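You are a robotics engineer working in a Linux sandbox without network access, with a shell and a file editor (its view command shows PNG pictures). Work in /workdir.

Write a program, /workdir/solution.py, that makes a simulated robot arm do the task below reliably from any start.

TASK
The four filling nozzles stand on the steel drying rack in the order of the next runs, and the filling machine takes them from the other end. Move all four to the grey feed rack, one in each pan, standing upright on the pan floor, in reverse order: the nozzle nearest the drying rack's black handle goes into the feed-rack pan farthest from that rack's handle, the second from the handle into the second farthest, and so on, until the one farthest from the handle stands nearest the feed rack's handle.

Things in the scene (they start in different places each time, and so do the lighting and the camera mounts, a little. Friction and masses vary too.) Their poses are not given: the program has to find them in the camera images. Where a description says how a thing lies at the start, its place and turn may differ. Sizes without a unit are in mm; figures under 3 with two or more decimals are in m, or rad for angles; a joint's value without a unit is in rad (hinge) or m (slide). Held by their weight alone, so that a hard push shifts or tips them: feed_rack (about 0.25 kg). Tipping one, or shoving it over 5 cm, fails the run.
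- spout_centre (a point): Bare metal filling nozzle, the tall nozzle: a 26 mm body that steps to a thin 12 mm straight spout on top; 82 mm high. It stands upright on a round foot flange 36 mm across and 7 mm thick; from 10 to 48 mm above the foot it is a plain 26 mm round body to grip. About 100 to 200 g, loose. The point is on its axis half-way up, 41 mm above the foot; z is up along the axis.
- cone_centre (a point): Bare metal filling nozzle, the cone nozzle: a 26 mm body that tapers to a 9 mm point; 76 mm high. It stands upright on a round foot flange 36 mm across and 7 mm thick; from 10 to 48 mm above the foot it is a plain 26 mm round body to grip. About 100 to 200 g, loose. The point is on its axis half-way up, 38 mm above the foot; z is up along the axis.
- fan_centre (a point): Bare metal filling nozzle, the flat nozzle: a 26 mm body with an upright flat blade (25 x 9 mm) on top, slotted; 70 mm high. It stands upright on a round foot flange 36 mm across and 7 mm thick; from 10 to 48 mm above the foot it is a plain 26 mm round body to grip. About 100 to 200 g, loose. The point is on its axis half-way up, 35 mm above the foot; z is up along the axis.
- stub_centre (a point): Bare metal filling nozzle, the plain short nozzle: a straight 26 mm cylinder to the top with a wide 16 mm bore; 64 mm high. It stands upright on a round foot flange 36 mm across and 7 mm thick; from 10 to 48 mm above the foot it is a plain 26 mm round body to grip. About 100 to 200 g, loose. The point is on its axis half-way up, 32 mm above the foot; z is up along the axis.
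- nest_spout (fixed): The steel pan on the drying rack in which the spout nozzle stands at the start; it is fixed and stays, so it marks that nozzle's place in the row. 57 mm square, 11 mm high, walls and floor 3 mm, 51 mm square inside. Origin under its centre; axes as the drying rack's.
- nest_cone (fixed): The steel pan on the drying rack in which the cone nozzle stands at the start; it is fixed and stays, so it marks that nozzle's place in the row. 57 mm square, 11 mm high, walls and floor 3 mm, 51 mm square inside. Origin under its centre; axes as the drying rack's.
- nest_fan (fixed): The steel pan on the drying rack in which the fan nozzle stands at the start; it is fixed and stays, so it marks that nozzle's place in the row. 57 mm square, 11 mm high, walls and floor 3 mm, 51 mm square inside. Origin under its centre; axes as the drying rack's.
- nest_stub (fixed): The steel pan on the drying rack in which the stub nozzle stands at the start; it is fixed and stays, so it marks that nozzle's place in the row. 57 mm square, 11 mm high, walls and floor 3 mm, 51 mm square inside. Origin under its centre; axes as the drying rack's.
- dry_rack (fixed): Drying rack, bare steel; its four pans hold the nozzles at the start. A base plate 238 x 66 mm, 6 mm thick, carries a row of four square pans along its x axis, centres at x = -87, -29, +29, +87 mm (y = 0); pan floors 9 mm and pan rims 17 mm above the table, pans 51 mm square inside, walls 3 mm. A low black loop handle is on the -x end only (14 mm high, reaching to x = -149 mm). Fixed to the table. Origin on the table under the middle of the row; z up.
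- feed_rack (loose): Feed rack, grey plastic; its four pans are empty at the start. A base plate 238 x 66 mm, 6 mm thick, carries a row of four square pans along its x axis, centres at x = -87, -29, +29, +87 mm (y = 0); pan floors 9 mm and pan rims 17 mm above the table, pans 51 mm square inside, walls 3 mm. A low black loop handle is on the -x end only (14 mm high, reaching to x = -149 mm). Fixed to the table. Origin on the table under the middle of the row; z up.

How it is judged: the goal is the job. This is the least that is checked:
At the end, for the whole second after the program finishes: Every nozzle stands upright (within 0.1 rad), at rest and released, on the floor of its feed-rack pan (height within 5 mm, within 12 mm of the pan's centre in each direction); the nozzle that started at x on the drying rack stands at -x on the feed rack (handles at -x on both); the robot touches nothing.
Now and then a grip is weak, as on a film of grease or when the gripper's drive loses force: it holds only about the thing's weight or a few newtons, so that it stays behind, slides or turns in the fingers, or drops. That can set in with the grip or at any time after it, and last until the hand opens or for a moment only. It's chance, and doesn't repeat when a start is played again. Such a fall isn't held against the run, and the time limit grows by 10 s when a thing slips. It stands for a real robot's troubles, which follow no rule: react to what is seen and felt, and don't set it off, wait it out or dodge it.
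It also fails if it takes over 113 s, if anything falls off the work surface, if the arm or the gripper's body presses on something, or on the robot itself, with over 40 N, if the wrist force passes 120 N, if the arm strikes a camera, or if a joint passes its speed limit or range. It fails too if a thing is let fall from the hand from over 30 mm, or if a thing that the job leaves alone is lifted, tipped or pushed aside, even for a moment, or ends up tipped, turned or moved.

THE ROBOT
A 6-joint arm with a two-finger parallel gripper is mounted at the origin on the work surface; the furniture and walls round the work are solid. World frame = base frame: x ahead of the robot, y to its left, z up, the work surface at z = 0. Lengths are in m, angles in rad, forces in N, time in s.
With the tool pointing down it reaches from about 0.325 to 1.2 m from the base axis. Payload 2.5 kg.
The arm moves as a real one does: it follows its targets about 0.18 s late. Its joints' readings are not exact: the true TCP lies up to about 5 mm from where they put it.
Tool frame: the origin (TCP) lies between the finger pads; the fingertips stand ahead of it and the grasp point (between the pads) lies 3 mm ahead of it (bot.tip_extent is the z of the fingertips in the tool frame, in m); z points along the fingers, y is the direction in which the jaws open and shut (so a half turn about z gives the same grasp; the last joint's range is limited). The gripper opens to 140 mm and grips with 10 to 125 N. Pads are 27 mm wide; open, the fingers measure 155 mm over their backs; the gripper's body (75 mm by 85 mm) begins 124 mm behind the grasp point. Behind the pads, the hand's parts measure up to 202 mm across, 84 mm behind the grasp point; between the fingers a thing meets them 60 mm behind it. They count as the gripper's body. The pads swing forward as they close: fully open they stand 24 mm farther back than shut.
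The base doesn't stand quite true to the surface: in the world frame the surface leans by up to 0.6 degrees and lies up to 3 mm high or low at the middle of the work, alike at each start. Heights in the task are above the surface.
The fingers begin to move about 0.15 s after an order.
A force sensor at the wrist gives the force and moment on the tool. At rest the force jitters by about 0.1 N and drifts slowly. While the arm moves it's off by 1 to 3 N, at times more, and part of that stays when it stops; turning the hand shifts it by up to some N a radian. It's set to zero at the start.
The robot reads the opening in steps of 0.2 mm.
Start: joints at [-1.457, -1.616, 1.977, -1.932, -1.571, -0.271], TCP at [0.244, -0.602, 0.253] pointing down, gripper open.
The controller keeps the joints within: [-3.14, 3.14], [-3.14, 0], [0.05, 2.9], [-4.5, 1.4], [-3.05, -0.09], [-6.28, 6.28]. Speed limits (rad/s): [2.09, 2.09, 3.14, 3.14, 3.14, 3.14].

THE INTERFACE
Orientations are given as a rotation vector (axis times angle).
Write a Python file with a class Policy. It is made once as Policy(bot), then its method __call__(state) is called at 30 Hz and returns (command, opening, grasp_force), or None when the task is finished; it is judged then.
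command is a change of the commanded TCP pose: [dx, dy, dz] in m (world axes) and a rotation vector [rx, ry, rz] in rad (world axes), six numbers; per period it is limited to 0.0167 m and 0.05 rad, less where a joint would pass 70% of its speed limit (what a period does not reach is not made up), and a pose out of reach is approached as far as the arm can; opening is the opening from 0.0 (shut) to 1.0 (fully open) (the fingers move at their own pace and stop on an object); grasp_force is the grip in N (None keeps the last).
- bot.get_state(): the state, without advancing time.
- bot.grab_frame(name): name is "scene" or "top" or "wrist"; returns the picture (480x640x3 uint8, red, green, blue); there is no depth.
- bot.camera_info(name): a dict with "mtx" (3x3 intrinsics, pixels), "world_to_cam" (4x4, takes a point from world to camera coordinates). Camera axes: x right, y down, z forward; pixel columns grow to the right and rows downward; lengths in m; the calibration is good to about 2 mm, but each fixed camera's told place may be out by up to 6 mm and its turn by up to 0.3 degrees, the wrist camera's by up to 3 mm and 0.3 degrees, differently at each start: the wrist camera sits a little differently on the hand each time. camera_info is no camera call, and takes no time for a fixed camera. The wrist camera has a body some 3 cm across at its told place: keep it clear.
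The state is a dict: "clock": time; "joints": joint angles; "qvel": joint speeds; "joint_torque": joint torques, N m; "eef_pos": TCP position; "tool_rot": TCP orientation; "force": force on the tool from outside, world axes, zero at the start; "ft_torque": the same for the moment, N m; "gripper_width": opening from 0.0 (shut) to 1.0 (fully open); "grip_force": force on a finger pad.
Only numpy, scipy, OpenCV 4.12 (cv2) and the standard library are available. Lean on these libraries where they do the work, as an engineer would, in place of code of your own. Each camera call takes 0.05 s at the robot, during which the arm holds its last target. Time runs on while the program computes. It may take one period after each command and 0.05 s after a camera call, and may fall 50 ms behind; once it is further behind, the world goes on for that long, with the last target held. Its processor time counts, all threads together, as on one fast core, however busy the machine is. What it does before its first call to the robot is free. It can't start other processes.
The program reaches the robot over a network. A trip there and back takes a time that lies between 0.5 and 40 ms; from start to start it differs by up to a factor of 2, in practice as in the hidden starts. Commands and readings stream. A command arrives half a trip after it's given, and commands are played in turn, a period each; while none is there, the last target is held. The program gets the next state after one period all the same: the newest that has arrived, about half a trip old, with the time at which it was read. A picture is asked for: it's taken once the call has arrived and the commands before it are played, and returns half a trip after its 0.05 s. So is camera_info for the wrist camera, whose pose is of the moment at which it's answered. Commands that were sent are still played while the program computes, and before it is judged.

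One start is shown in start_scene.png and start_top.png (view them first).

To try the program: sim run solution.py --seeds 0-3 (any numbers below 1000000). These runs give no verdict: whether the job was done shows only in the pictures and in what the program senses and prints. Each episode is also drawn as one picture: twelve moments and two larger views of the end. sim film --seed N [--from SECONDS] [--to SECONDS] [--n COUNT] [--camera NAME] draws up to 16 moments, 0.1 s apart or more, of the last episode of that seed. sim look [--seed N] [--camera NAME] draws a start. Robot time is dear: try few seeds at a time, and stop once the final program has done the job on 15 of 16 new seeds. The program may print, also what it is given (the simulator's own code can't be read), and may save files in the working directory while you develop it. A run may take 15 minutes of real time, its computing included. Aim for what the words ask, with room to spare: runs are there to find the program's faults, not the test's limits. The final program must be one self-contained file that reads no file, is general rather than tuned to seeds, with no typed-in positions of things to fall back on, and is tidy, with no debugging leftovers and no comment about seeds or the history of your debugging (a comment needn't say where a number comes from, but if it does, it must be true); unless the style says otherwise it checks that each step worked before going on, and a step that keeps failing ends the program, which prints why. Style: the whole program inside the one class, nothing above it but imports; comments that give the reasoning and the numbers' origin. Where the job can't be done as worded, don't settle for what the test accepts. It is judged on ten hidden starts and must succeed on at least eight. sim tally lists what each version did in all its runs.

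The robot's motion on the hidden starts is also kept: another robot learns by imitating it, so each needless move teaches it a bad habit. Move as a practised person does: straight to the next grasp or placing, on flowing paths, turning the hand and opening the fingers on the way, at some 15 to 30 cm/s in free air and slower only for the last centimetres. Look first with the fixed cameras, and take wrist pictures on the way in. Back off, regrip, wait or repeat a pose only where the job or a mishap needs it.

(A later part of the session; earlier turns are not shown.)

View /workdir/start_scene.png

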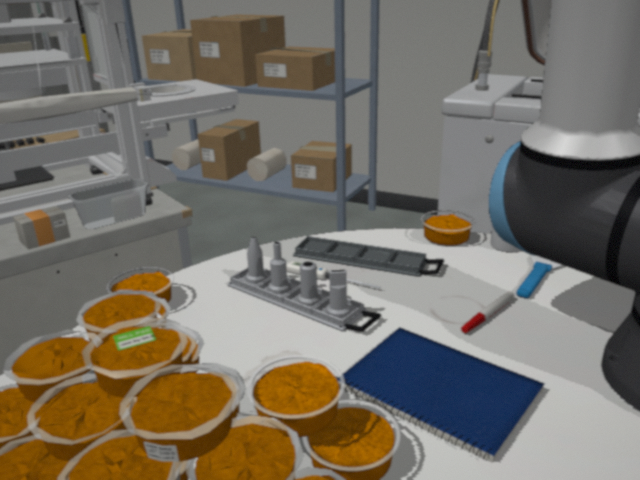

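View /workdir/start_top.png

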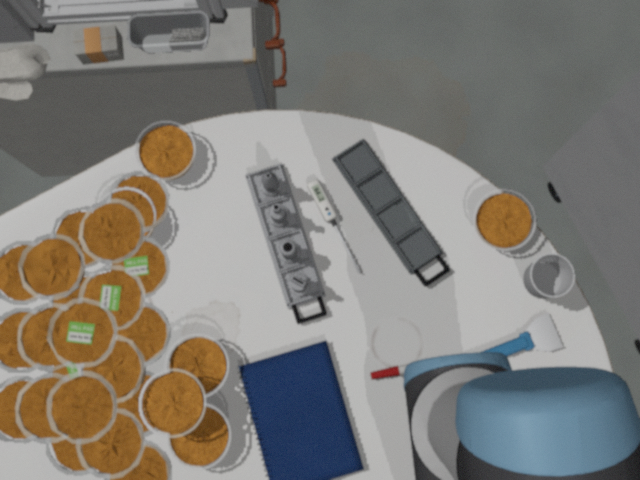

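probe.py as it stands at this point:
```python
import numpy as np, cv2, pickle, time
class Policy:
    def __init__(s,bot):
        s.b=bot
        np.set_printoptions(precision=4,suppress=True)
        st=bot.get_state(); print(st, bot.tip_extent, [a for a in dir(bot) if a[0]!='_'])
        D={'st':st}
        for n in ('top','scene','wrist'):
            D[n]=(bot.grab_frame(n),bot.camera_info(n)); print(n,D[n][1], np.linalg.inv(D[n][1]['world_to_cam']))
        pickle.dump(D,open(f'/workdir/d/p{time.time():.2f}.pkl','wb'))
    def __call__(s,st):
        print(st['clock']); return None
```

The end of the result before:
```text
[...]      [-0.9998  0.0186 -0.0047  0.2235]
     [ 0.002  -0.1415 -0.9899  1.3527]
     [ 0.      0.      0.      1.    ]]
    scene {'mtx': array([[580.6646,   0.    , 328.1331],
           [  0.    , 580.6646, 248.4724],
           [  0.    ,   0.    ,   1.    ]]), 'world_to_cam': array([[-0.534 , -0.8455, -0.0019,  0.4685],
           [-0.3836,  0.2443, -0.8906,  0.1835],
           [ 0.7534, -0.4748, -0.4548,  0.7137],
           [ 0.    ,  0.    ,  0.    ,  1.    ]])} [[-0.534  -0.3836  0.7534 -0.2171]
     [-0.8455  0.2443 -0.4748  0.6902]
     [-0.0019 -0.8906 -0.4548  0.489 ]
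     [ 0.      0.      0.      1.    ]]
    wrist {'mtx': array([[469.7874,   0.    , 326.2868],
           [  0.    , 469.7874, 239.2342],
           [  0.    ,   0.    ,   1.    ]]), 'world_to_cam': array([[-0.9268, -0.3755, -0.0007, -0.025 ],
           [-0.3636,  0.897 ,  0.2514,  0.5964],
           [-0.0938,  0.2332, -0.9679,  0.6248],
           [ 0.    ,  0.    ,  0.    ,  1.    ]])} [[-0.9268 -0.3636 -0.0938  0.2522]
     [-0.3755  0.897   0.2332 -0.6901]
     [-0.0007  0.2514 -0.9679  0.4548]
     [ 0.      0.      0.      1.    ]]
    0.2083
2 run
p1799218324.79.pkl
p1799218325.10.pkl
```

```bash
cd /workdir; rm d/*; cat > probe2.py <<'E'
import numpy as np, cv2, pickle, time
from scipy.spatial.transform import Rotation as R
class Policy:
    def __init__(s,bot):
        s.b=bot; s.g=s.run(); s.D=[]; s.log=[]
    def __call__(s,st):
        s.st=st; s.log.append(st)
        return next(s.g,None)
    def snap(s,n):
        a=s.b.get_state(); im=s.b.grab_frame(n); b=s.b.get_state(); ci=s.b.camera_info(n); c=s.b.get_state()
        print(n,a['clock'],b['clock'],c['clock'])
        s.D.append((n,im,ci,a,b,c))
    def go(s,p,yaw,T,op,snap=()):
        r=R.from_euler('z',yaw)*R.from_rotvec([np.pi,0,0]); dr=(r*s.r.inv()).as_rotvec(); dp=np.array(p)-s.p
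        n=int(T*30); u=np.linspace(0,1,n+1); u=u*u*(3-2*u)
        for i,d in enumerate(np.diff(u)):
            if i in snap: s.snap('wrist')
            yield np.r_[dp*d,dr*d],op,40
        s.p=np.array(p); s.r=r
    def wait(s,T,op):
        for i in range(int(T*30)): yield np.zeros(6),op,40
    def run(s):
        s.p=s.st['eef_pos']; s.r=R.from_rotvec(s.st['tool_rot'])
        s.snap('top'); s.snap('scene')
        yield from s.go([.44,.2,.22],.4,4,.45,(95,108))
        yield from s.wait(.6,.45); s.snap('wrist'); s.snap('top'); s.snap('scene')
        yield from s.go([.42,.26,.135],.4,1,.45)
        yield from s.wait(.6,.45); s.snap('wrist'); 
        yield from s.wait(.8,.186); s.snap('wrist'); s.snap('scene')
        pickle.dump((s.D,s.log),open(f'/workdir/d/q{time.time():.2f}.pkl','wb'))
E
sim run probe2.py --seeds 0-2; ls d; python3 -c "
import cv2,numpy as np,pickle,glob
rows=[]
for f in sorted(glob.glob('d/q*')):
    D,_=pickle.load(open(f,'rb'))
    rows.append(np.hstack([D[i][1] for i in (4,7,8)]))
cv2.imwrite('m.png',np.vstack(rows)[...,::-1])
"
```

View /workdir/m.png

```text
seed 0: ran (9.22 s)
  peaks (forces smoothed over 0.04 s; joint_speed as a share of its limit): {'wrist_N': 1.82, 'joint_speed': 0.38}
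  printed:
    top 0.0 0.0667 0.0667
    scene 0.0667 0.1417 0.1417
    wrist 3.3083 3.3917 3.4167
    wrist 3.85 3.9333 3.9583
    wrist 4.9583 5.0333 5.0667
    top 5.0667 5.1417 5.1417
    scene 5.1417 5.2167 5.2167
    wrist 6.8167 6.8917 6.925
    wrist 7.725 7.8083 7.8333
    scene 7.8333 7.9083 7.9083
seed 1: ran (9.04 s)
  peaks (forces smoothed over 0.04 s; joint_speed as a share of its limit): {'wrist_N': 1.77, 'joint_speed': 0.38}
  printed:
    top 0.0 0.0583 0.0583
    scene 0.0583 0.125 0.125
    wrist 3.2917 3.3583 3.375
    wrist 3.8083 3.875 3.8917
    wrist 4.8917 4.9583 4.975
    top 4.975 5.0417 5.0417
    scene 5.0417 5.1083 5.1083
    wrist 6.7083 6.775 6.7917
    wrist 7.5917 7.65 7.6667
    scene 7.6667 7.7333 7.7333
seed 2: ran (9.05 s)
  peaks (forces smoothed over 0.04 s; joint_speed as a share of its limit): {'wrist_N': 1.77, 'joint_speed': 0.38}
  printed:
    top 0.0 0.0583 0.0583
    scene 0.0583 0.125 0.125
    wrist 3.2917 3.3583 3.375
    wrist 3.8083 3.875 3.8917
    wrist 4.8917 4.9583 4.975
    top 4.975 5.0417 5.0417
    scene 5.0417 5.1083 5.1083
    wrist 6.7083 6.775 6.7917
    wrist 7.5917 7.6583 7.675
    scene 7.675 7.7417 7.7417
seed 0 drawn, picture: /workdir/pics/film_5_0.png
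seed 1 drawn, picture: /workdir/pics/film_5_1.png
seed 2 drawn, picture: /workdir/pics/film_5_2.png
3 run
q1799218457.15.pkl
q1799218458.40.pkl
q1799218459.66.pkl
```

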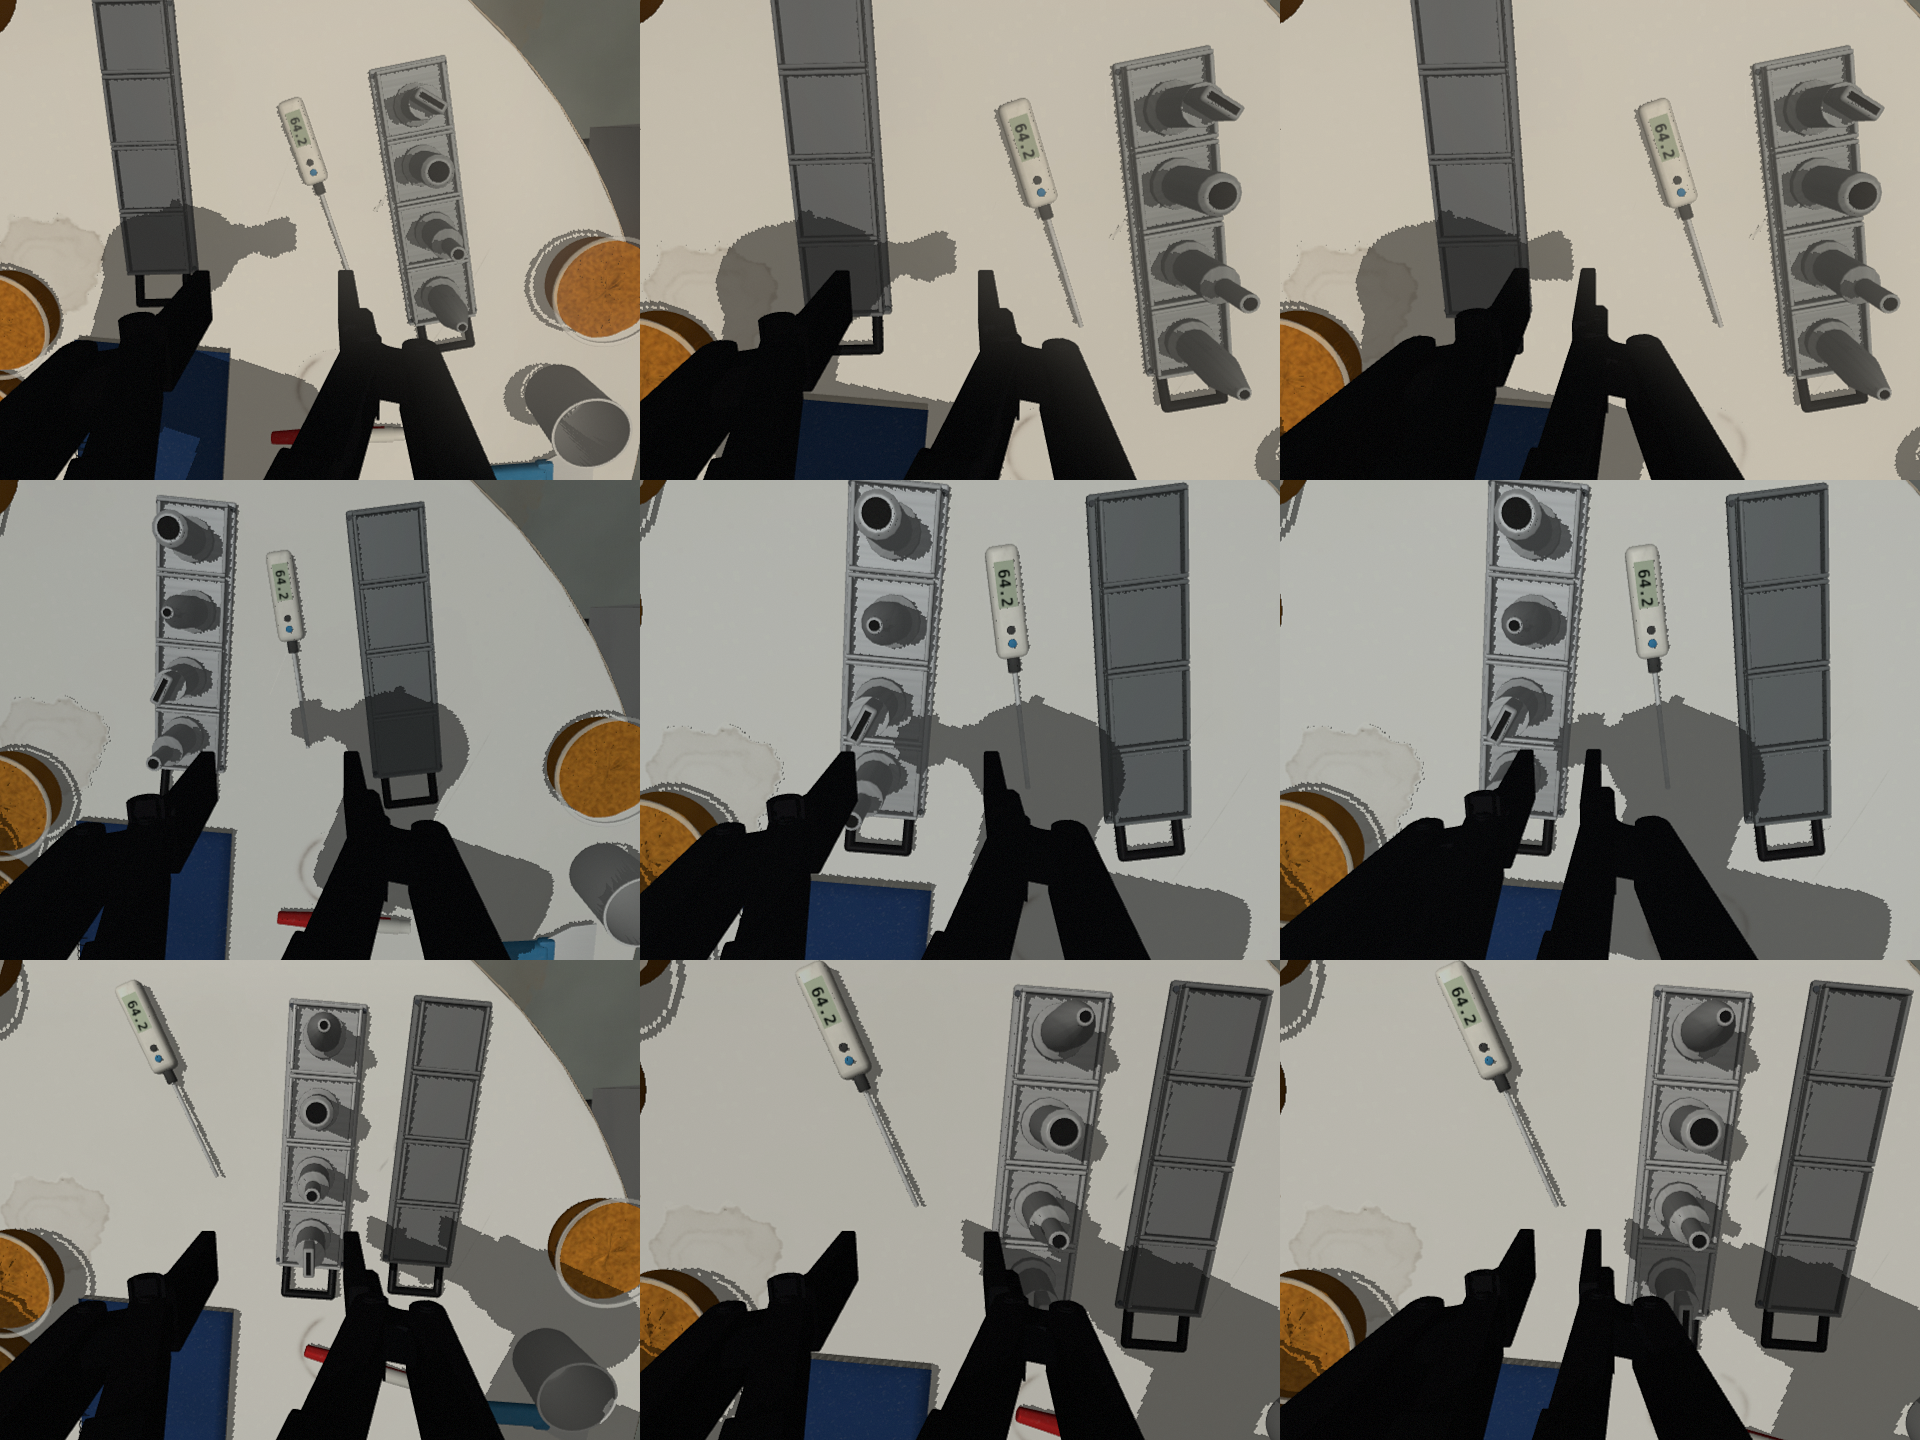

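```bash
cd /workdir; python3 -c "
import cv2,numpy as np,pickle,glob
F=sorted(glob.glob('d/q*'))
D=[pickle.load(open(f,'rb'))[0] for f in F]
z=lambda im,s=3:cv2.resize(im,None,fx=s,fy=s,interpolation=cv2.INTER_CUBIC)
a=z(D[0][7][1][20:420,440:640]); b=z(D[1][7][1][0:400,420:590]); c=z(D[2][7][1][0:400,350:640])
cv2.imwrite('m.png',cv2.convertScaleAbs(np.hstack([a,b,c])[...,::-1],alpha=1.3))
print(np.linalg.inv(D[0][7][2]['world_to_cam']),D[0][7][5])
for d in D: print(d[8][5]['gripper_width'],d[7][5]['gripper_width'])
L=pickle.load(open(F[0],'rb'))[1]
for s in L[::8]: print(round(s['clock'],2),s['eef_pos'].round(4),s['force'].round(2),round(s['gripper_width'],3))
"
```

View /workdir/m.png

View /workdir/pics/film_5_0.png

```text
[[ 3.89524282e-01 -8.91380999e-01 -2.31755793e-01  5.07438908e-01]
 [-9.21015962e-01 -3.77169989e-01 -9.73262389e-02  2.69547489e-01]
 [-6.56569804e-04  2.51361718e-01 -9.67892998e-01  3.36627926e-01]
 [ 0.00000000e+00  0.00000000e+00  0.00000000e+00  1.00000000e+00]] {'clock': 6.7917, 'joints': array([ 0.19432875, -1.80279867,  2.36455327, -2.13255227, -1.57080421,
       -0.20567164]), 'qvel': array([-4.73956591e-04, -6.88660323e-05, -8.51881299e-04,  7.23402277e-05,
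       -1.46539885e-03,  6.79389573e-04]), 'joint_torque': array([-3.65193379e-01, -1.74232519e+01, -4.11752128e+01, -4.29217060e+00,
        8.95343356e-03,  1.21263051e-02]), 'eef_pos': array([0.42000314, 0.25999707, 0.13500494]), 'tool_rot': array([3.07896211e+00, 6.24137139e-01, 2.04343395e-06]), 'force': array([0.39547423, 1.18747071, 0.05551351]), 'ft_torque': array([-0.02357037, -0.0049735 ,  0.02036883]), 'grip_force': 0.0, 'gripper_width': 0.4499142857142857}
0.18642857142857142 0.4499142857142857
0.18642857142857142 0.4499142857142857
0.18642857142857142 0.4499142857142857
0.0 [ 0.244  -0.6025  0.2532] [0. 0. 0.] 1.0
0.39 [ 0.2444 -0.6006  0.2531] [-0.38 -0.55  0.01] 0.84
0.66 [ 0.2484 -0.5844  0.2525] [ 0.25 -0.25 -0.71] 0.45
0.93 [ 0.2567 -0.5508  0.2512] [-1.15 -0.14 -1.12] 0.45
1.19 [ 0.2686 -0.5025  0.2493] [-0.67 -0.16 -1.01] 0.45
1.46 [ 0.2835 -0.442   0.2469] [ 1.42  1.96 -1.45] 0.45
1.73 [ 0.3007 -0.3725  0.244 ] [-1.69 -0.22 -0.2 ] 0.45
1.99 [ 0.3195 -0.2967  0.2409] [-0.27  0.68 -0.25] 0.45
2.26 [ 0.3391 -0.2175  0.2376] [2.84 2.1  0.1 ] 0.45
2.52 [ 0.3586 -0.1378  0.2341] [-0.6   2.55  2.12] 0.45
2.79 [ 0.3775 -0.0604  0.2308] [-0.11  0.75  2.65] 0.45
3.06 [0.395  0.0119 0.2279] [-0.47 -0.48 -1.48] 0.45
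3.41 [0.4145 0.0934 0.2245] [1.93 2.37 0.34] 0.45
3.67 [0.4236 0.1314 0.2229] [-0.5   1.11 -1.38] 0.45
4.03 [0.434  0.1752 0.221 ] [-1.22  1.28 -0.52] 0.45
4.29 [0.4385 0.1939 0.2203] [0.59 1.6  0.33] 0.45
4.56 [0.4399 0.1997 0.22  ] [0.28 1.12 0.04] 0.45
4.83 [0.44 0.2  0.22] [ 0.21  1.15 -0.19] 0.45
5.31 [0.4399 0.2006 0.2192] [-0.13  0.74  0.55] 0.45
5.58 [0.4362 0.2123 0.2028] [1.67 1.12 0.34] 0.45
5.84 [0.4289 0.2342 0.1717] [0.64 1.3  0.08] 0.45
6.11 [0.4221 0.2536 0.1439] [-0.08  2.69 -0.44] 0.45
6.38 [0.42   0.2596 0.1354] [-0.34  1.56 -0.12] 0.45
6.64 [0.42  0.26  0.135] [0.04 1.14 0.08] 0.45
6.99 [0.42  0.26  0.135] [ 0.14  1.29 -0.16] 0.408
7.26 [0.42  0.26  0.135] [0.11 1.2  0.04] 0.186
7.53 [0.42  0.26  0.135] [ 0.11  1.31 -0.13] 0.186
```

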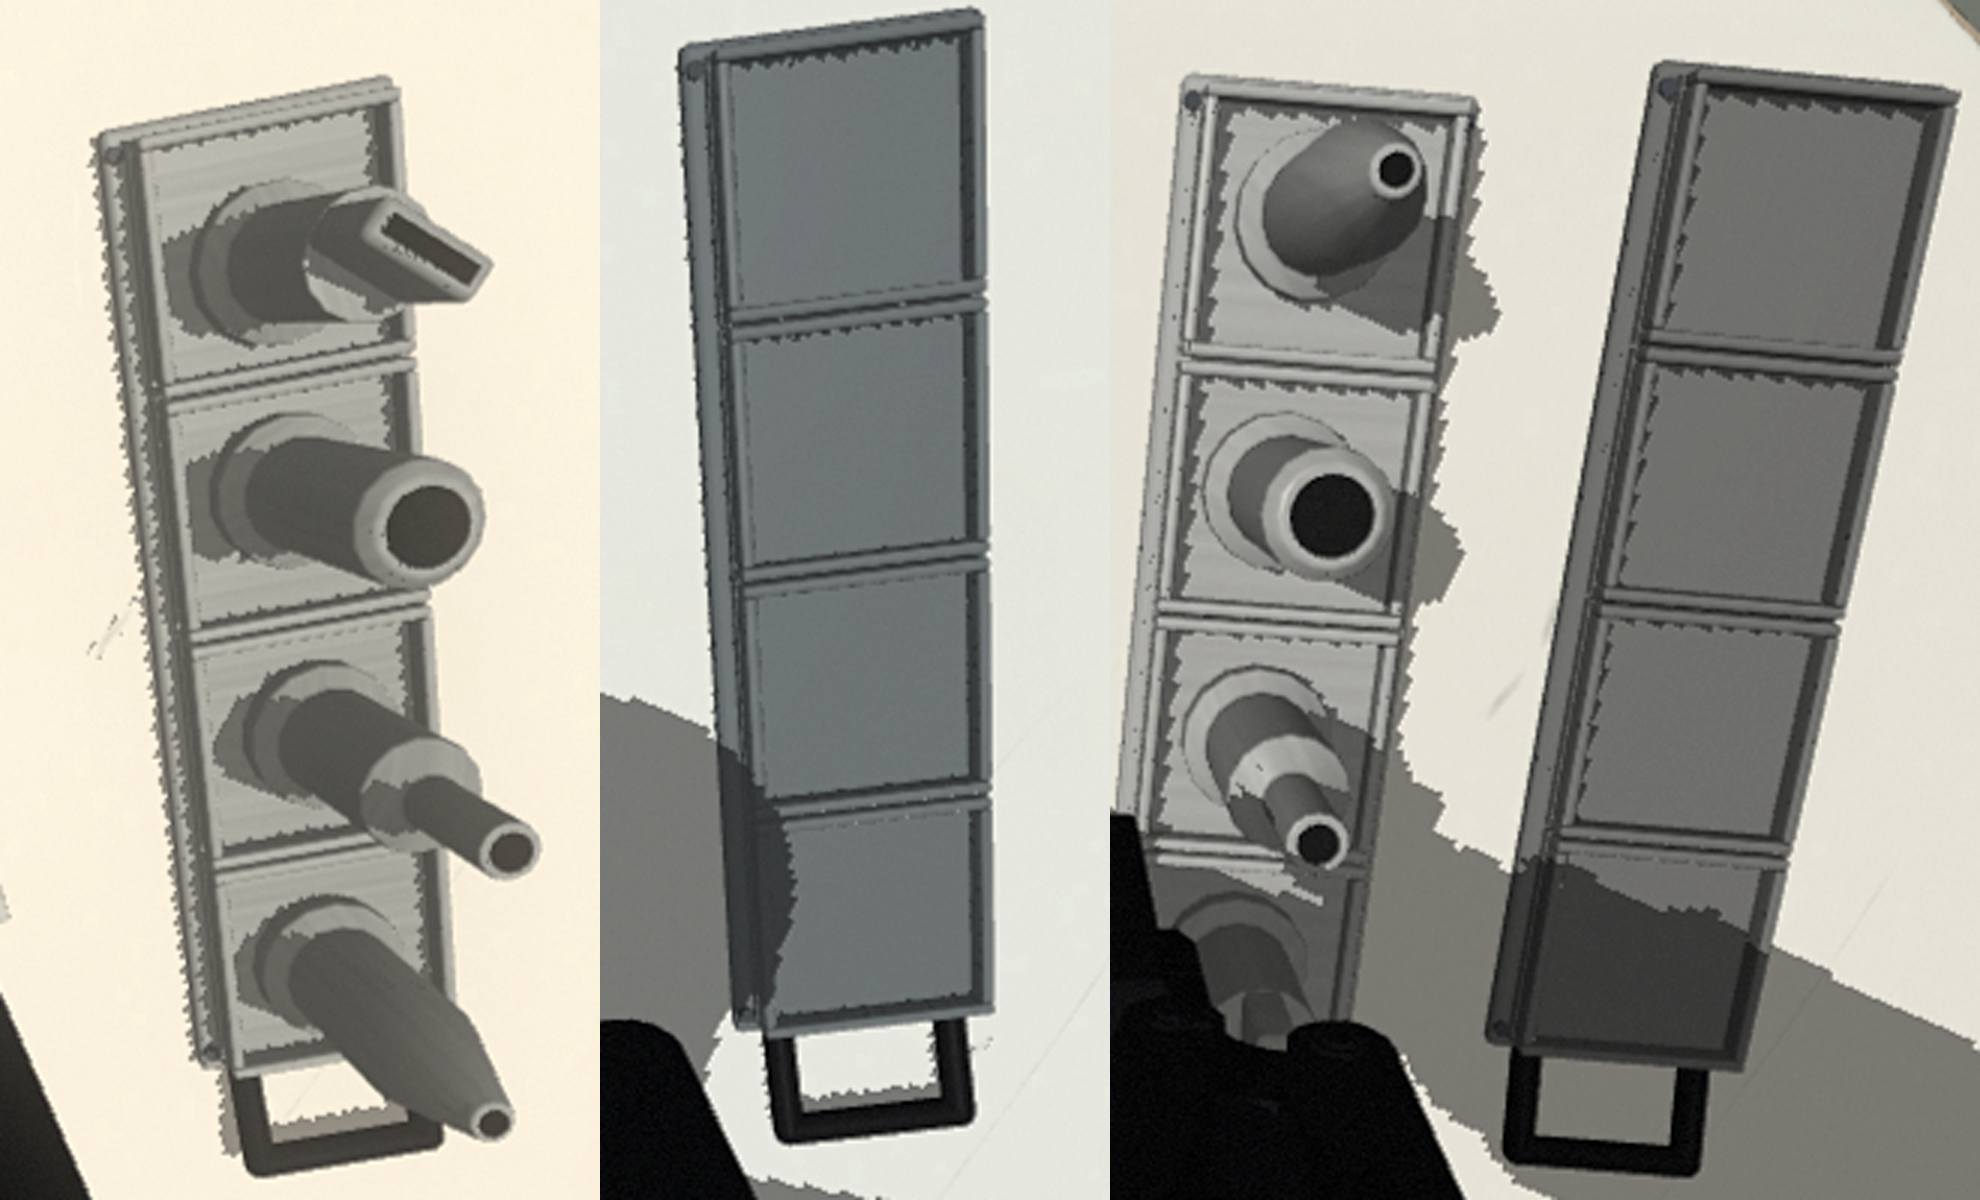

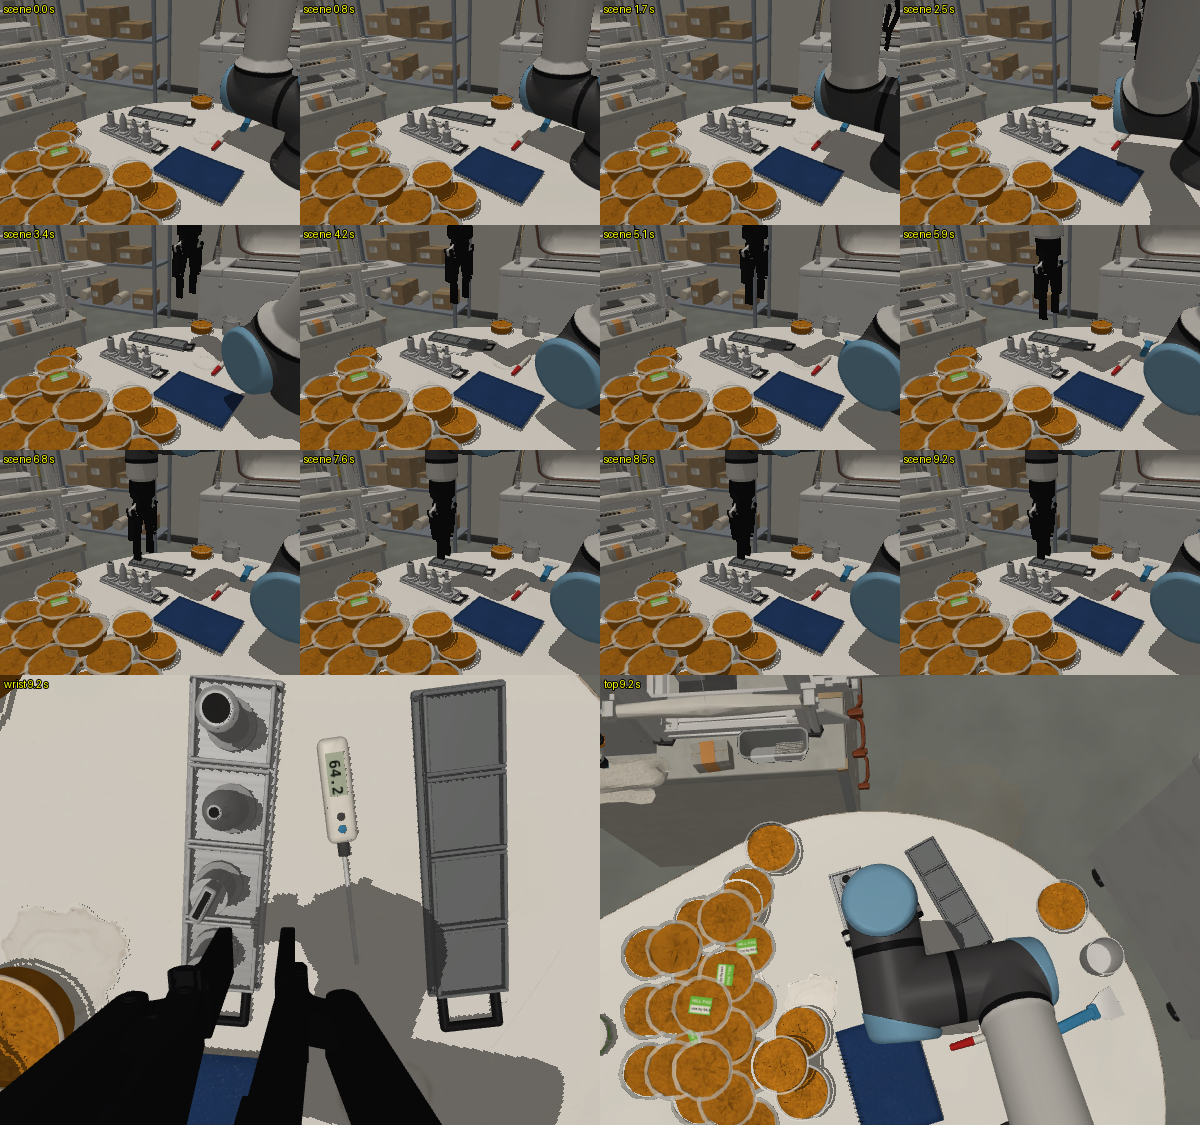

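```bash
cd /workdir; sed -i 's/print(st, .*//; s/; print(n,D.*//; s/print(st\[.clock.\]); //' probe.py; sed -i 's/st=bot.get_state(); $/st=bot.get_state()/' probe.py; sim run probe.py --seeds 3-14 >/dev/null; ls d | wc -l
cat > per.py <<'E'
import numpy as np, cv2, pickle, glob, time, itertools
from scipy.spatial.transform import Rotation as R
PANS=np.array([-.087,-.029,.029,.087])
def view(im,K,T):
    g=np.log(cv2.cvtColor(im,cv2.COLOR_RGB2GRAY).astype(np.float32)+8)
    return dict(im=im,L=cv2.GaussianBlur(g,(0,0),.7),P=(K@T[:3]).astype(np.float32),eye=np.linalg.inv(T)[:3,3])
def proj(v,X):
    h=X@v['P'][:,:3].T+v['P'][:,3]; return h[...,:2]/h[...,2:]
def place(poses,pts):
    c,s=np.cos(poses[:,3:4]),np.sin(poses[:,3:4])
    return np.stack([poses[:,0:1]+c*pts[:,0]-s*pts[:,1],poses[:,1:2]+s*pts[:,0]+c*pts[:,1],poses[:,2:3]+pts[:,2]],-1)
def samp(v,X):
    return cv2.remap(v['L'],proj(v,X).astype(np.float32),None,cv2.INTER_LINEAR,borderMode=cv2.BORDER_CONSTANT,borderValue=np.nan)
def line(a,b,off,n):
    p=np.linspace(a,b,n)*1e-3; return np.stack([p+np.array(off)*1e-3,p],1)
E
python3 - <<'E'
import sys; sys.path.insert(0,'/workdir')
import os; os.chdir('/workdir')
from per import *
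out=[]
for f in sorted(glob.glob('d/p*')):
    im,ci=pickle.load(open(f,'rb'))['top']; out.append(cv2.resize(im[100:360,200:500],None,fx=1.6,fy=1.6,interpolation=cv2.INTER_CUBIC))
cv2.imwrite('m.png',np.vstack([np.hstack(out[i:i+4]) for i in (0,4,8)])[...,::-1])
E
```

View /workdir/m.png

```text
15
```

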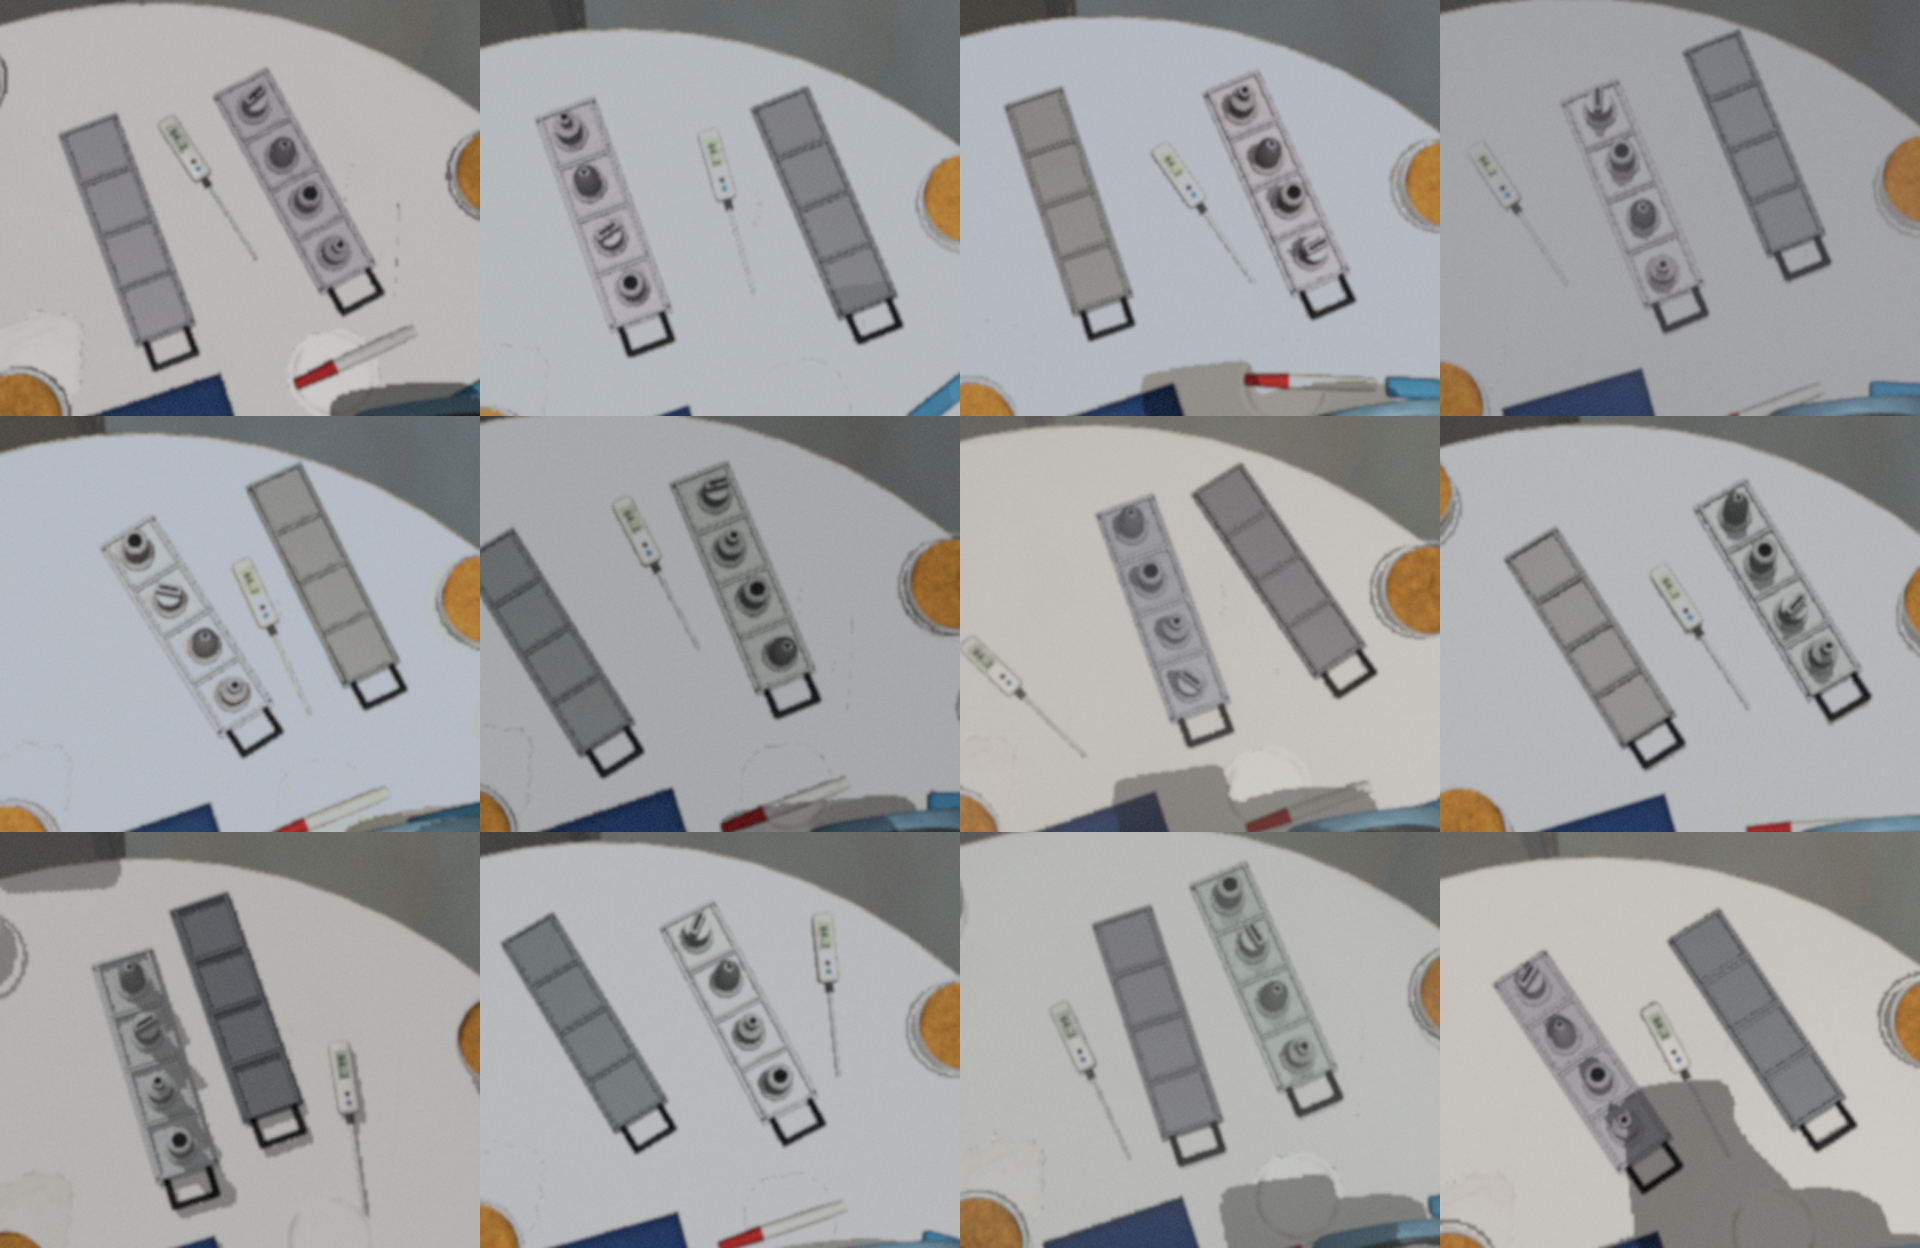

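```bash
cd /workdir; cat >> per.py <<'E'
def handle():
    o=[]
    for s in(-1,1):
        for e in (-1,1):
            o.append(line([-140,22*s,11],[-125,22*s,11],[0,6*e,0],5))
        o.append(line([-146,-16,11],[-146,16,11],[6*s,0,0],9))
    return np.concatenate(o)
def outline():
    o=[line([-115,31*s,8],[115,31*s,8],[0,6*s,-2],24) for s in(-1,1)]+[line([117,-28,8],[117,28,8],[6,0,-2],8)]
    return np.concatenate(o)
def rims():
    o=[]
    for x in PANS*1e3:
        for s in(-1,1):
            for e in(-1,1):
                o.append(line([x-22,27*s,16.5],[x+22,27*s,16.5],[0,2.3*e,0],6)[:,::-1])
                o.append(line([x+27*s,-22,16.5],[x+27*s,22,16.5],[2.1*e,0,0],6)[:,::-1])
    return np.concatenate(o)
def score(v,poses,pairs,soft):
    L=samp(v,place(poses,pairs.reshape(-1,3)))
    return np.nan_to_num(np.tanh((L[:,0::2]-L[:,1::2])/soft)).mean(1)
def climb(f,x,step,first,rounds):
    step=np.array(step,float); n=first
    for r in range(rounds):
        g=np.stack(np.meshgrid(*[np.arange(-k,k+1) for k in n],indexing='ij'),-1).reshape(-1,len(x))
        c=(x+g*step).astype(np.float32); s=f(c); x=c[s.argmax()].astype(float)
        step=step*.65; n=(step>0).astype(int)
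    return x,s.max()
H,O,RM=[a.astype(np.float32) for a in (handle(),outline(),rims())]
def find(v):
    c=.003
    hit=lambda u,w:(lambda d:v['eye']+d*(.011-v['eye'][2])/d[2])(np.linalg.solve(v['P'][:,:3],[u,w,1]))
    cs=np.array([hit(u,w) for u in(0,639) for w in(0,479)]); lo,hi=cs.min(0),cs.max(0)
    X,Y=np.meshgrid(np.arange(lo[0],hi[0],c),np.arange(lo[1],hi[1],c))
    m=samp(v,np.dstack([X,Y,X*0+.011])); m=np.nan_to_num(m,nan=np.nanmedian(m))
    m=cv2.morphologyEx(m,cv2.MORPH_BLACKHAT,np.ones((5,5),np.uint8))
    best=np.zeros_like(m); ang=best.copy()
    for a in np.arange(36)*np.pi/18:
        k=np.zeros((25,25),np.float32)
        q=np.rint(place(np.array([[0,0,0,a]]),H.reshape(-1,3)+[.135,0,0])[0,:,:2]/c).astype(int)+12
        np.add.at(k,(q[:,1],q[:,0]),np.tile([-1,1],len(H))/len(H))
        r=cv2.filter2D(m,-1,k); ang[r>best]=a; best=np.maximum(best,r)
    C=[]
    for i in range(6):
        j=np.unravel_index(best.argmax(),best.shape); a=ang[j]; b=best[j]
        cv2.circle(best,(int(j[1]),int(j[0])),10,0,-1)
        def rack(h): return np.c_[h[:,0]+.135*np.cos(h[:,3]),h[:,1]+.135*np.sin(h[:,3]),h[:,2:]]
        f=lambda h:(score(v,rack(h),H,.6)+score(v,rack(h),O,.15))/2
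        h,s=climb(f,np.array([X[j],Y[j],0,a]),[.002,.002,0,.015],[1,1,0,14],5)
        C.append((s,rack(h[None])[0],b))
    return sorted(C,key=lambda t:-t[0])
def busy(v,p):
    g=np.stack(np.meshgrid(np.linspace(-.016,.016,12),np.linspace(-.016,.016,12),[.02]),-1).reshape(-1,3)
    return np.median([samp(v,place(p[None],g+[x,0,0])).std() for x in PANS])
def refine(v,p):
    p,s=climb(lambda q:score(v,q,H,.6)+2*score(v,q,O,.15),p,[.003,.003,0,0],[6,6,0,0],1)
    return climb(lambda q:score(v,q,RM,.15),p,[.0015,.0015,.003,.008],[3,3,1,1],1)[0] , 0
def refine(v,p):
    p,s=climb(lambda q:score(v,q,H,.6)+2*score(v,q,O,.15),p,[.003,.003,0,0],[6,6,0,0],1)
    return climb(lambda q:score(v,q,RM,.15)+.15*score(v,q,O,.15)+.1*score(v,q,H,.6),p,[.0015,.0015,.004,.008],[3,3,1,1],7)
def draw(im,v,p,s=1):
    for x in PANS:
        q=proj(v,place(p[None],np.array([[x+a*.027,b*.027,.0165] for a,b in((1,1),(1,-1),(-1,-1),(-1,1))])))[0]
        cv2.polylines(im,[np.int32(((q+.5)*s-.5)*16)],True,(255,0,0),1,cv2.LINE_AA,4)
E
cat > t1.py <<'E'
from per import *
np.set_printoptions(precision=4,suppress=True)
for f in sorted(glob.glob('d/p*')):
    im,ci=pickle.load(open(f,'rb'))['top']; t=time.time(); v=view(im,ci['mtx'],ci['world_to_cam']); C=find(v)
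    print(round(time.time()-t,2),np.array([c[0] for c in C]),np.array([c[2] for c in C])[:3],[(c[1],round(float(busy(v,c[1])),2)) for c in C[:2]])
out=[]
for f in sorted(glob.glob('d/q*')):
    D,L=pickle.load(open(f,'rb')); _,im,ci,*_=D[0]; C=find(view(im,ci['mtx'],ci['world_to_cam']))
    for c in C[:2]:
        print('top',c[1])
        for i in (4,7,8):
            _,im,ci,a,b,_=D[i]; v=view(im,ci['mtx'],ci['world_to_cam']); v['L'][cv2.dilate(cv2.erode(np.uint8(im.max(2)<14),np.ones((9,9))),np.ones((15,15)))>0]=np.nan
            t=time.time(); p,s=refine(v,c[1]); print('  ',p,s,round(time.time()-t,3))
            if i==7:
                if c is C[0]: out.append(cv2.resize(im,None,fx=1.5,fy=1.5))
                draw(out[-1],v,p,1.5)
cv2.imwrite('m.png',np.vstack([np.hstack(out[:2]),np.hstack(out[1:])])[...,::-1])
E
OMP_NUM_THREADS=1 python3 t1.py
```

View /workdir/m.png

```text
1.37 [0.9518 0.9151 0.2765 0.2647 0.2145 0.2041] [0.9289 0.8758 0.4344] [(array([0.4424, 0.3035, 0.    , 0.3491]), 0.0), (array([0.4905, 0.1303, 0.    , 0.4764]), 0.22)]
1.56 [0.9514 0.7932 0.4352 0.2466 0.2168 0.2043] [1.0623 0.992  0.4976] [(array([0.4879, 0.0727, 0.    , 0.354 ]), 0.01), (array([0.4833, 0.2969, 0.    , 0.3217]), 0.26)]
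1.45 [0.9286 0.8232 0.3957 0.2712 0.2531 0.2098] [0.8795 0.8583 0.4068] [(array([0.4835, 0.3205, 0.    , 0.3093]), 0.0), (array([0.4982, 0.1048, 0.    , 0.3865]), 0.29)]
1.4 [0.8872 0.6676 0.1933 0.1346 0.0969 0.087 ] [0.5957 0.6038 0.2841] [(array([0.5307, 0.1004, 0.    , 0.4042]), 0.0), (array([0.4746, 0.2261, 0.    , 0.4137]), 0.2)]
1.51 [0.9489 0.7555 0.2825 0.2778 0.2451 0.2038] [0.8862 0.9096 0.5328] [(array([0.5253, 0.0885, 0.    , 0.4125]), 0.0), (array([0.475 , 0.2312, 0.    , 0.5337]), 0.22)]
1.45 [0.9733 0.9199 0.278  0.2213 0.2175 0.2049] [1.0373 1.0232 0.5069] [(array([0.4433, 0.3392, 0.    , 0.5475]), 0.01), (array([0.5073, 0.1402, 0.    , 0.3724]), 0.3)]
1.37 [0.9403 0.8524 0.2646 0.2384 0.2097 0.2078] [0.7855 0.6536 0.3166] [(array([0.5201, 0.0826, 0.    , 0.5499]), 0.01), (array([0.4836, 0.2042, 0.    , 0.3191]), 0.15)]
1.29 [0.9504 0.8824 0.2775 0.2523 0.2468 0.2343] [1.002  0.9281 0.4422] [(array([0.4606, 0.2964, 0.    , 0.5747]), 0.0), (array([0.5127, 0.1022, 0.    , 0.5348]), 0.29)]
1.37 [0.9649 0.89   0.3308 0.2659 0.2505 0.208 ] [0.9653 1.0857 0.4972] [(array([0.5184, 0.1931, 0.    , 0.342 ]), 0.04), (array([0.457 , 0.2744, 0.    , 0.3055]), 0.21)]
1.33 [0.9656 0.7942 0.3749 0.2481 0.228  0.1855] [0.9235 1.0519 0.4386] [(array([0.4879, 0.3222, 0.    , 0.5723]), 0.0), (array([0.5026, 0.1615, 0.    , 0.5037]), 0.3)]
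1.3 [0.9187 0.8095 0.3272 0.2238 0.2134 0.1951] [0.6854 0.6371 0.2777] [(array([0.4756, 0.2386, 0.    , 0.3015]), 0.0), (array([0.5199, 0.1295, 0.    , 0.3768]), 0.15)]
1.34 [0.9628 0.9256 0.2606 0.2413 0.2374 0.2078] [0.9846 0.9681 0.4121] [(array([0.5045, 0.1155, 0.    , 0.5461]), 0.01), (array([0.4644, 0.2934, 0.    , 0.5747]), 0.18)]
top [0.4452 0.3547 0.     0.422 ]
   [ 0.4456  0.3442 -0.0018  0.4196] 0.5574977 0.03
   [ 0.4462  0.3446 -0.0023  0.4207] 0.5779084 0.032
   [ 0.4292  0.3319 -0.0026  0.417 ] 0.31220323 0.033
top [0.4949 0.1112 0.     0.5897]
   [ 0.4969  0.0993 -0.0022  0.5914] 0.71872586 0.038
   [ 0.4978  0.0998 -0.0011  0.5869] 0.6862946 0.035
   [ 0.4978  0.0999 -0.0008  0.5871] 0.6841497 0.044
top [0.5174 0.1399 0.     0.5173]
   [ 0.511   0.1347 -0.0046  0.5241] 0.7370272 0.026
   [ 0.5117  0.1347 -0.0031  0.5264] 0.69518644 0.03
   [ 0.5117  0.1347 -0.0031  0.5264] 0.6947405 0.027
top [0.4527 0.3082 0.     0.3003]
   [ 0.4508  0.2991 -0.0026  0.3046] 0.57648164 0.03
   [ 0.4462  0.3037 -0.0018  0.3048] 0.6380345 0.028
   [ 0.4462  0.3037 -0.002   0.3048] 0.6281788 0.028
top [0.5231 0.1073 0.     0.3171]
   [ 0.515   0.1005 -0.0048  0.3193] 0.98660237 0.061
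   [ 0.5154  0.1016 -0.0027  0.3217] 0.7090047 0.057
   [ 0.5154  0.1017 -0.0023  0.3217] 0.72762173 0.052
top [0.4805 0.2011 0.     0.3274]
   [ 0.4726  0.1948 -0.0027  0.3264] 0.82482684 0.051
   [ 0.4728  0.1949 -0.0042  0.3289] 0.8015354 0.052
   [ 0.4728  0.1948 -0.004   0.33  ] 0.85700613 0.049
```

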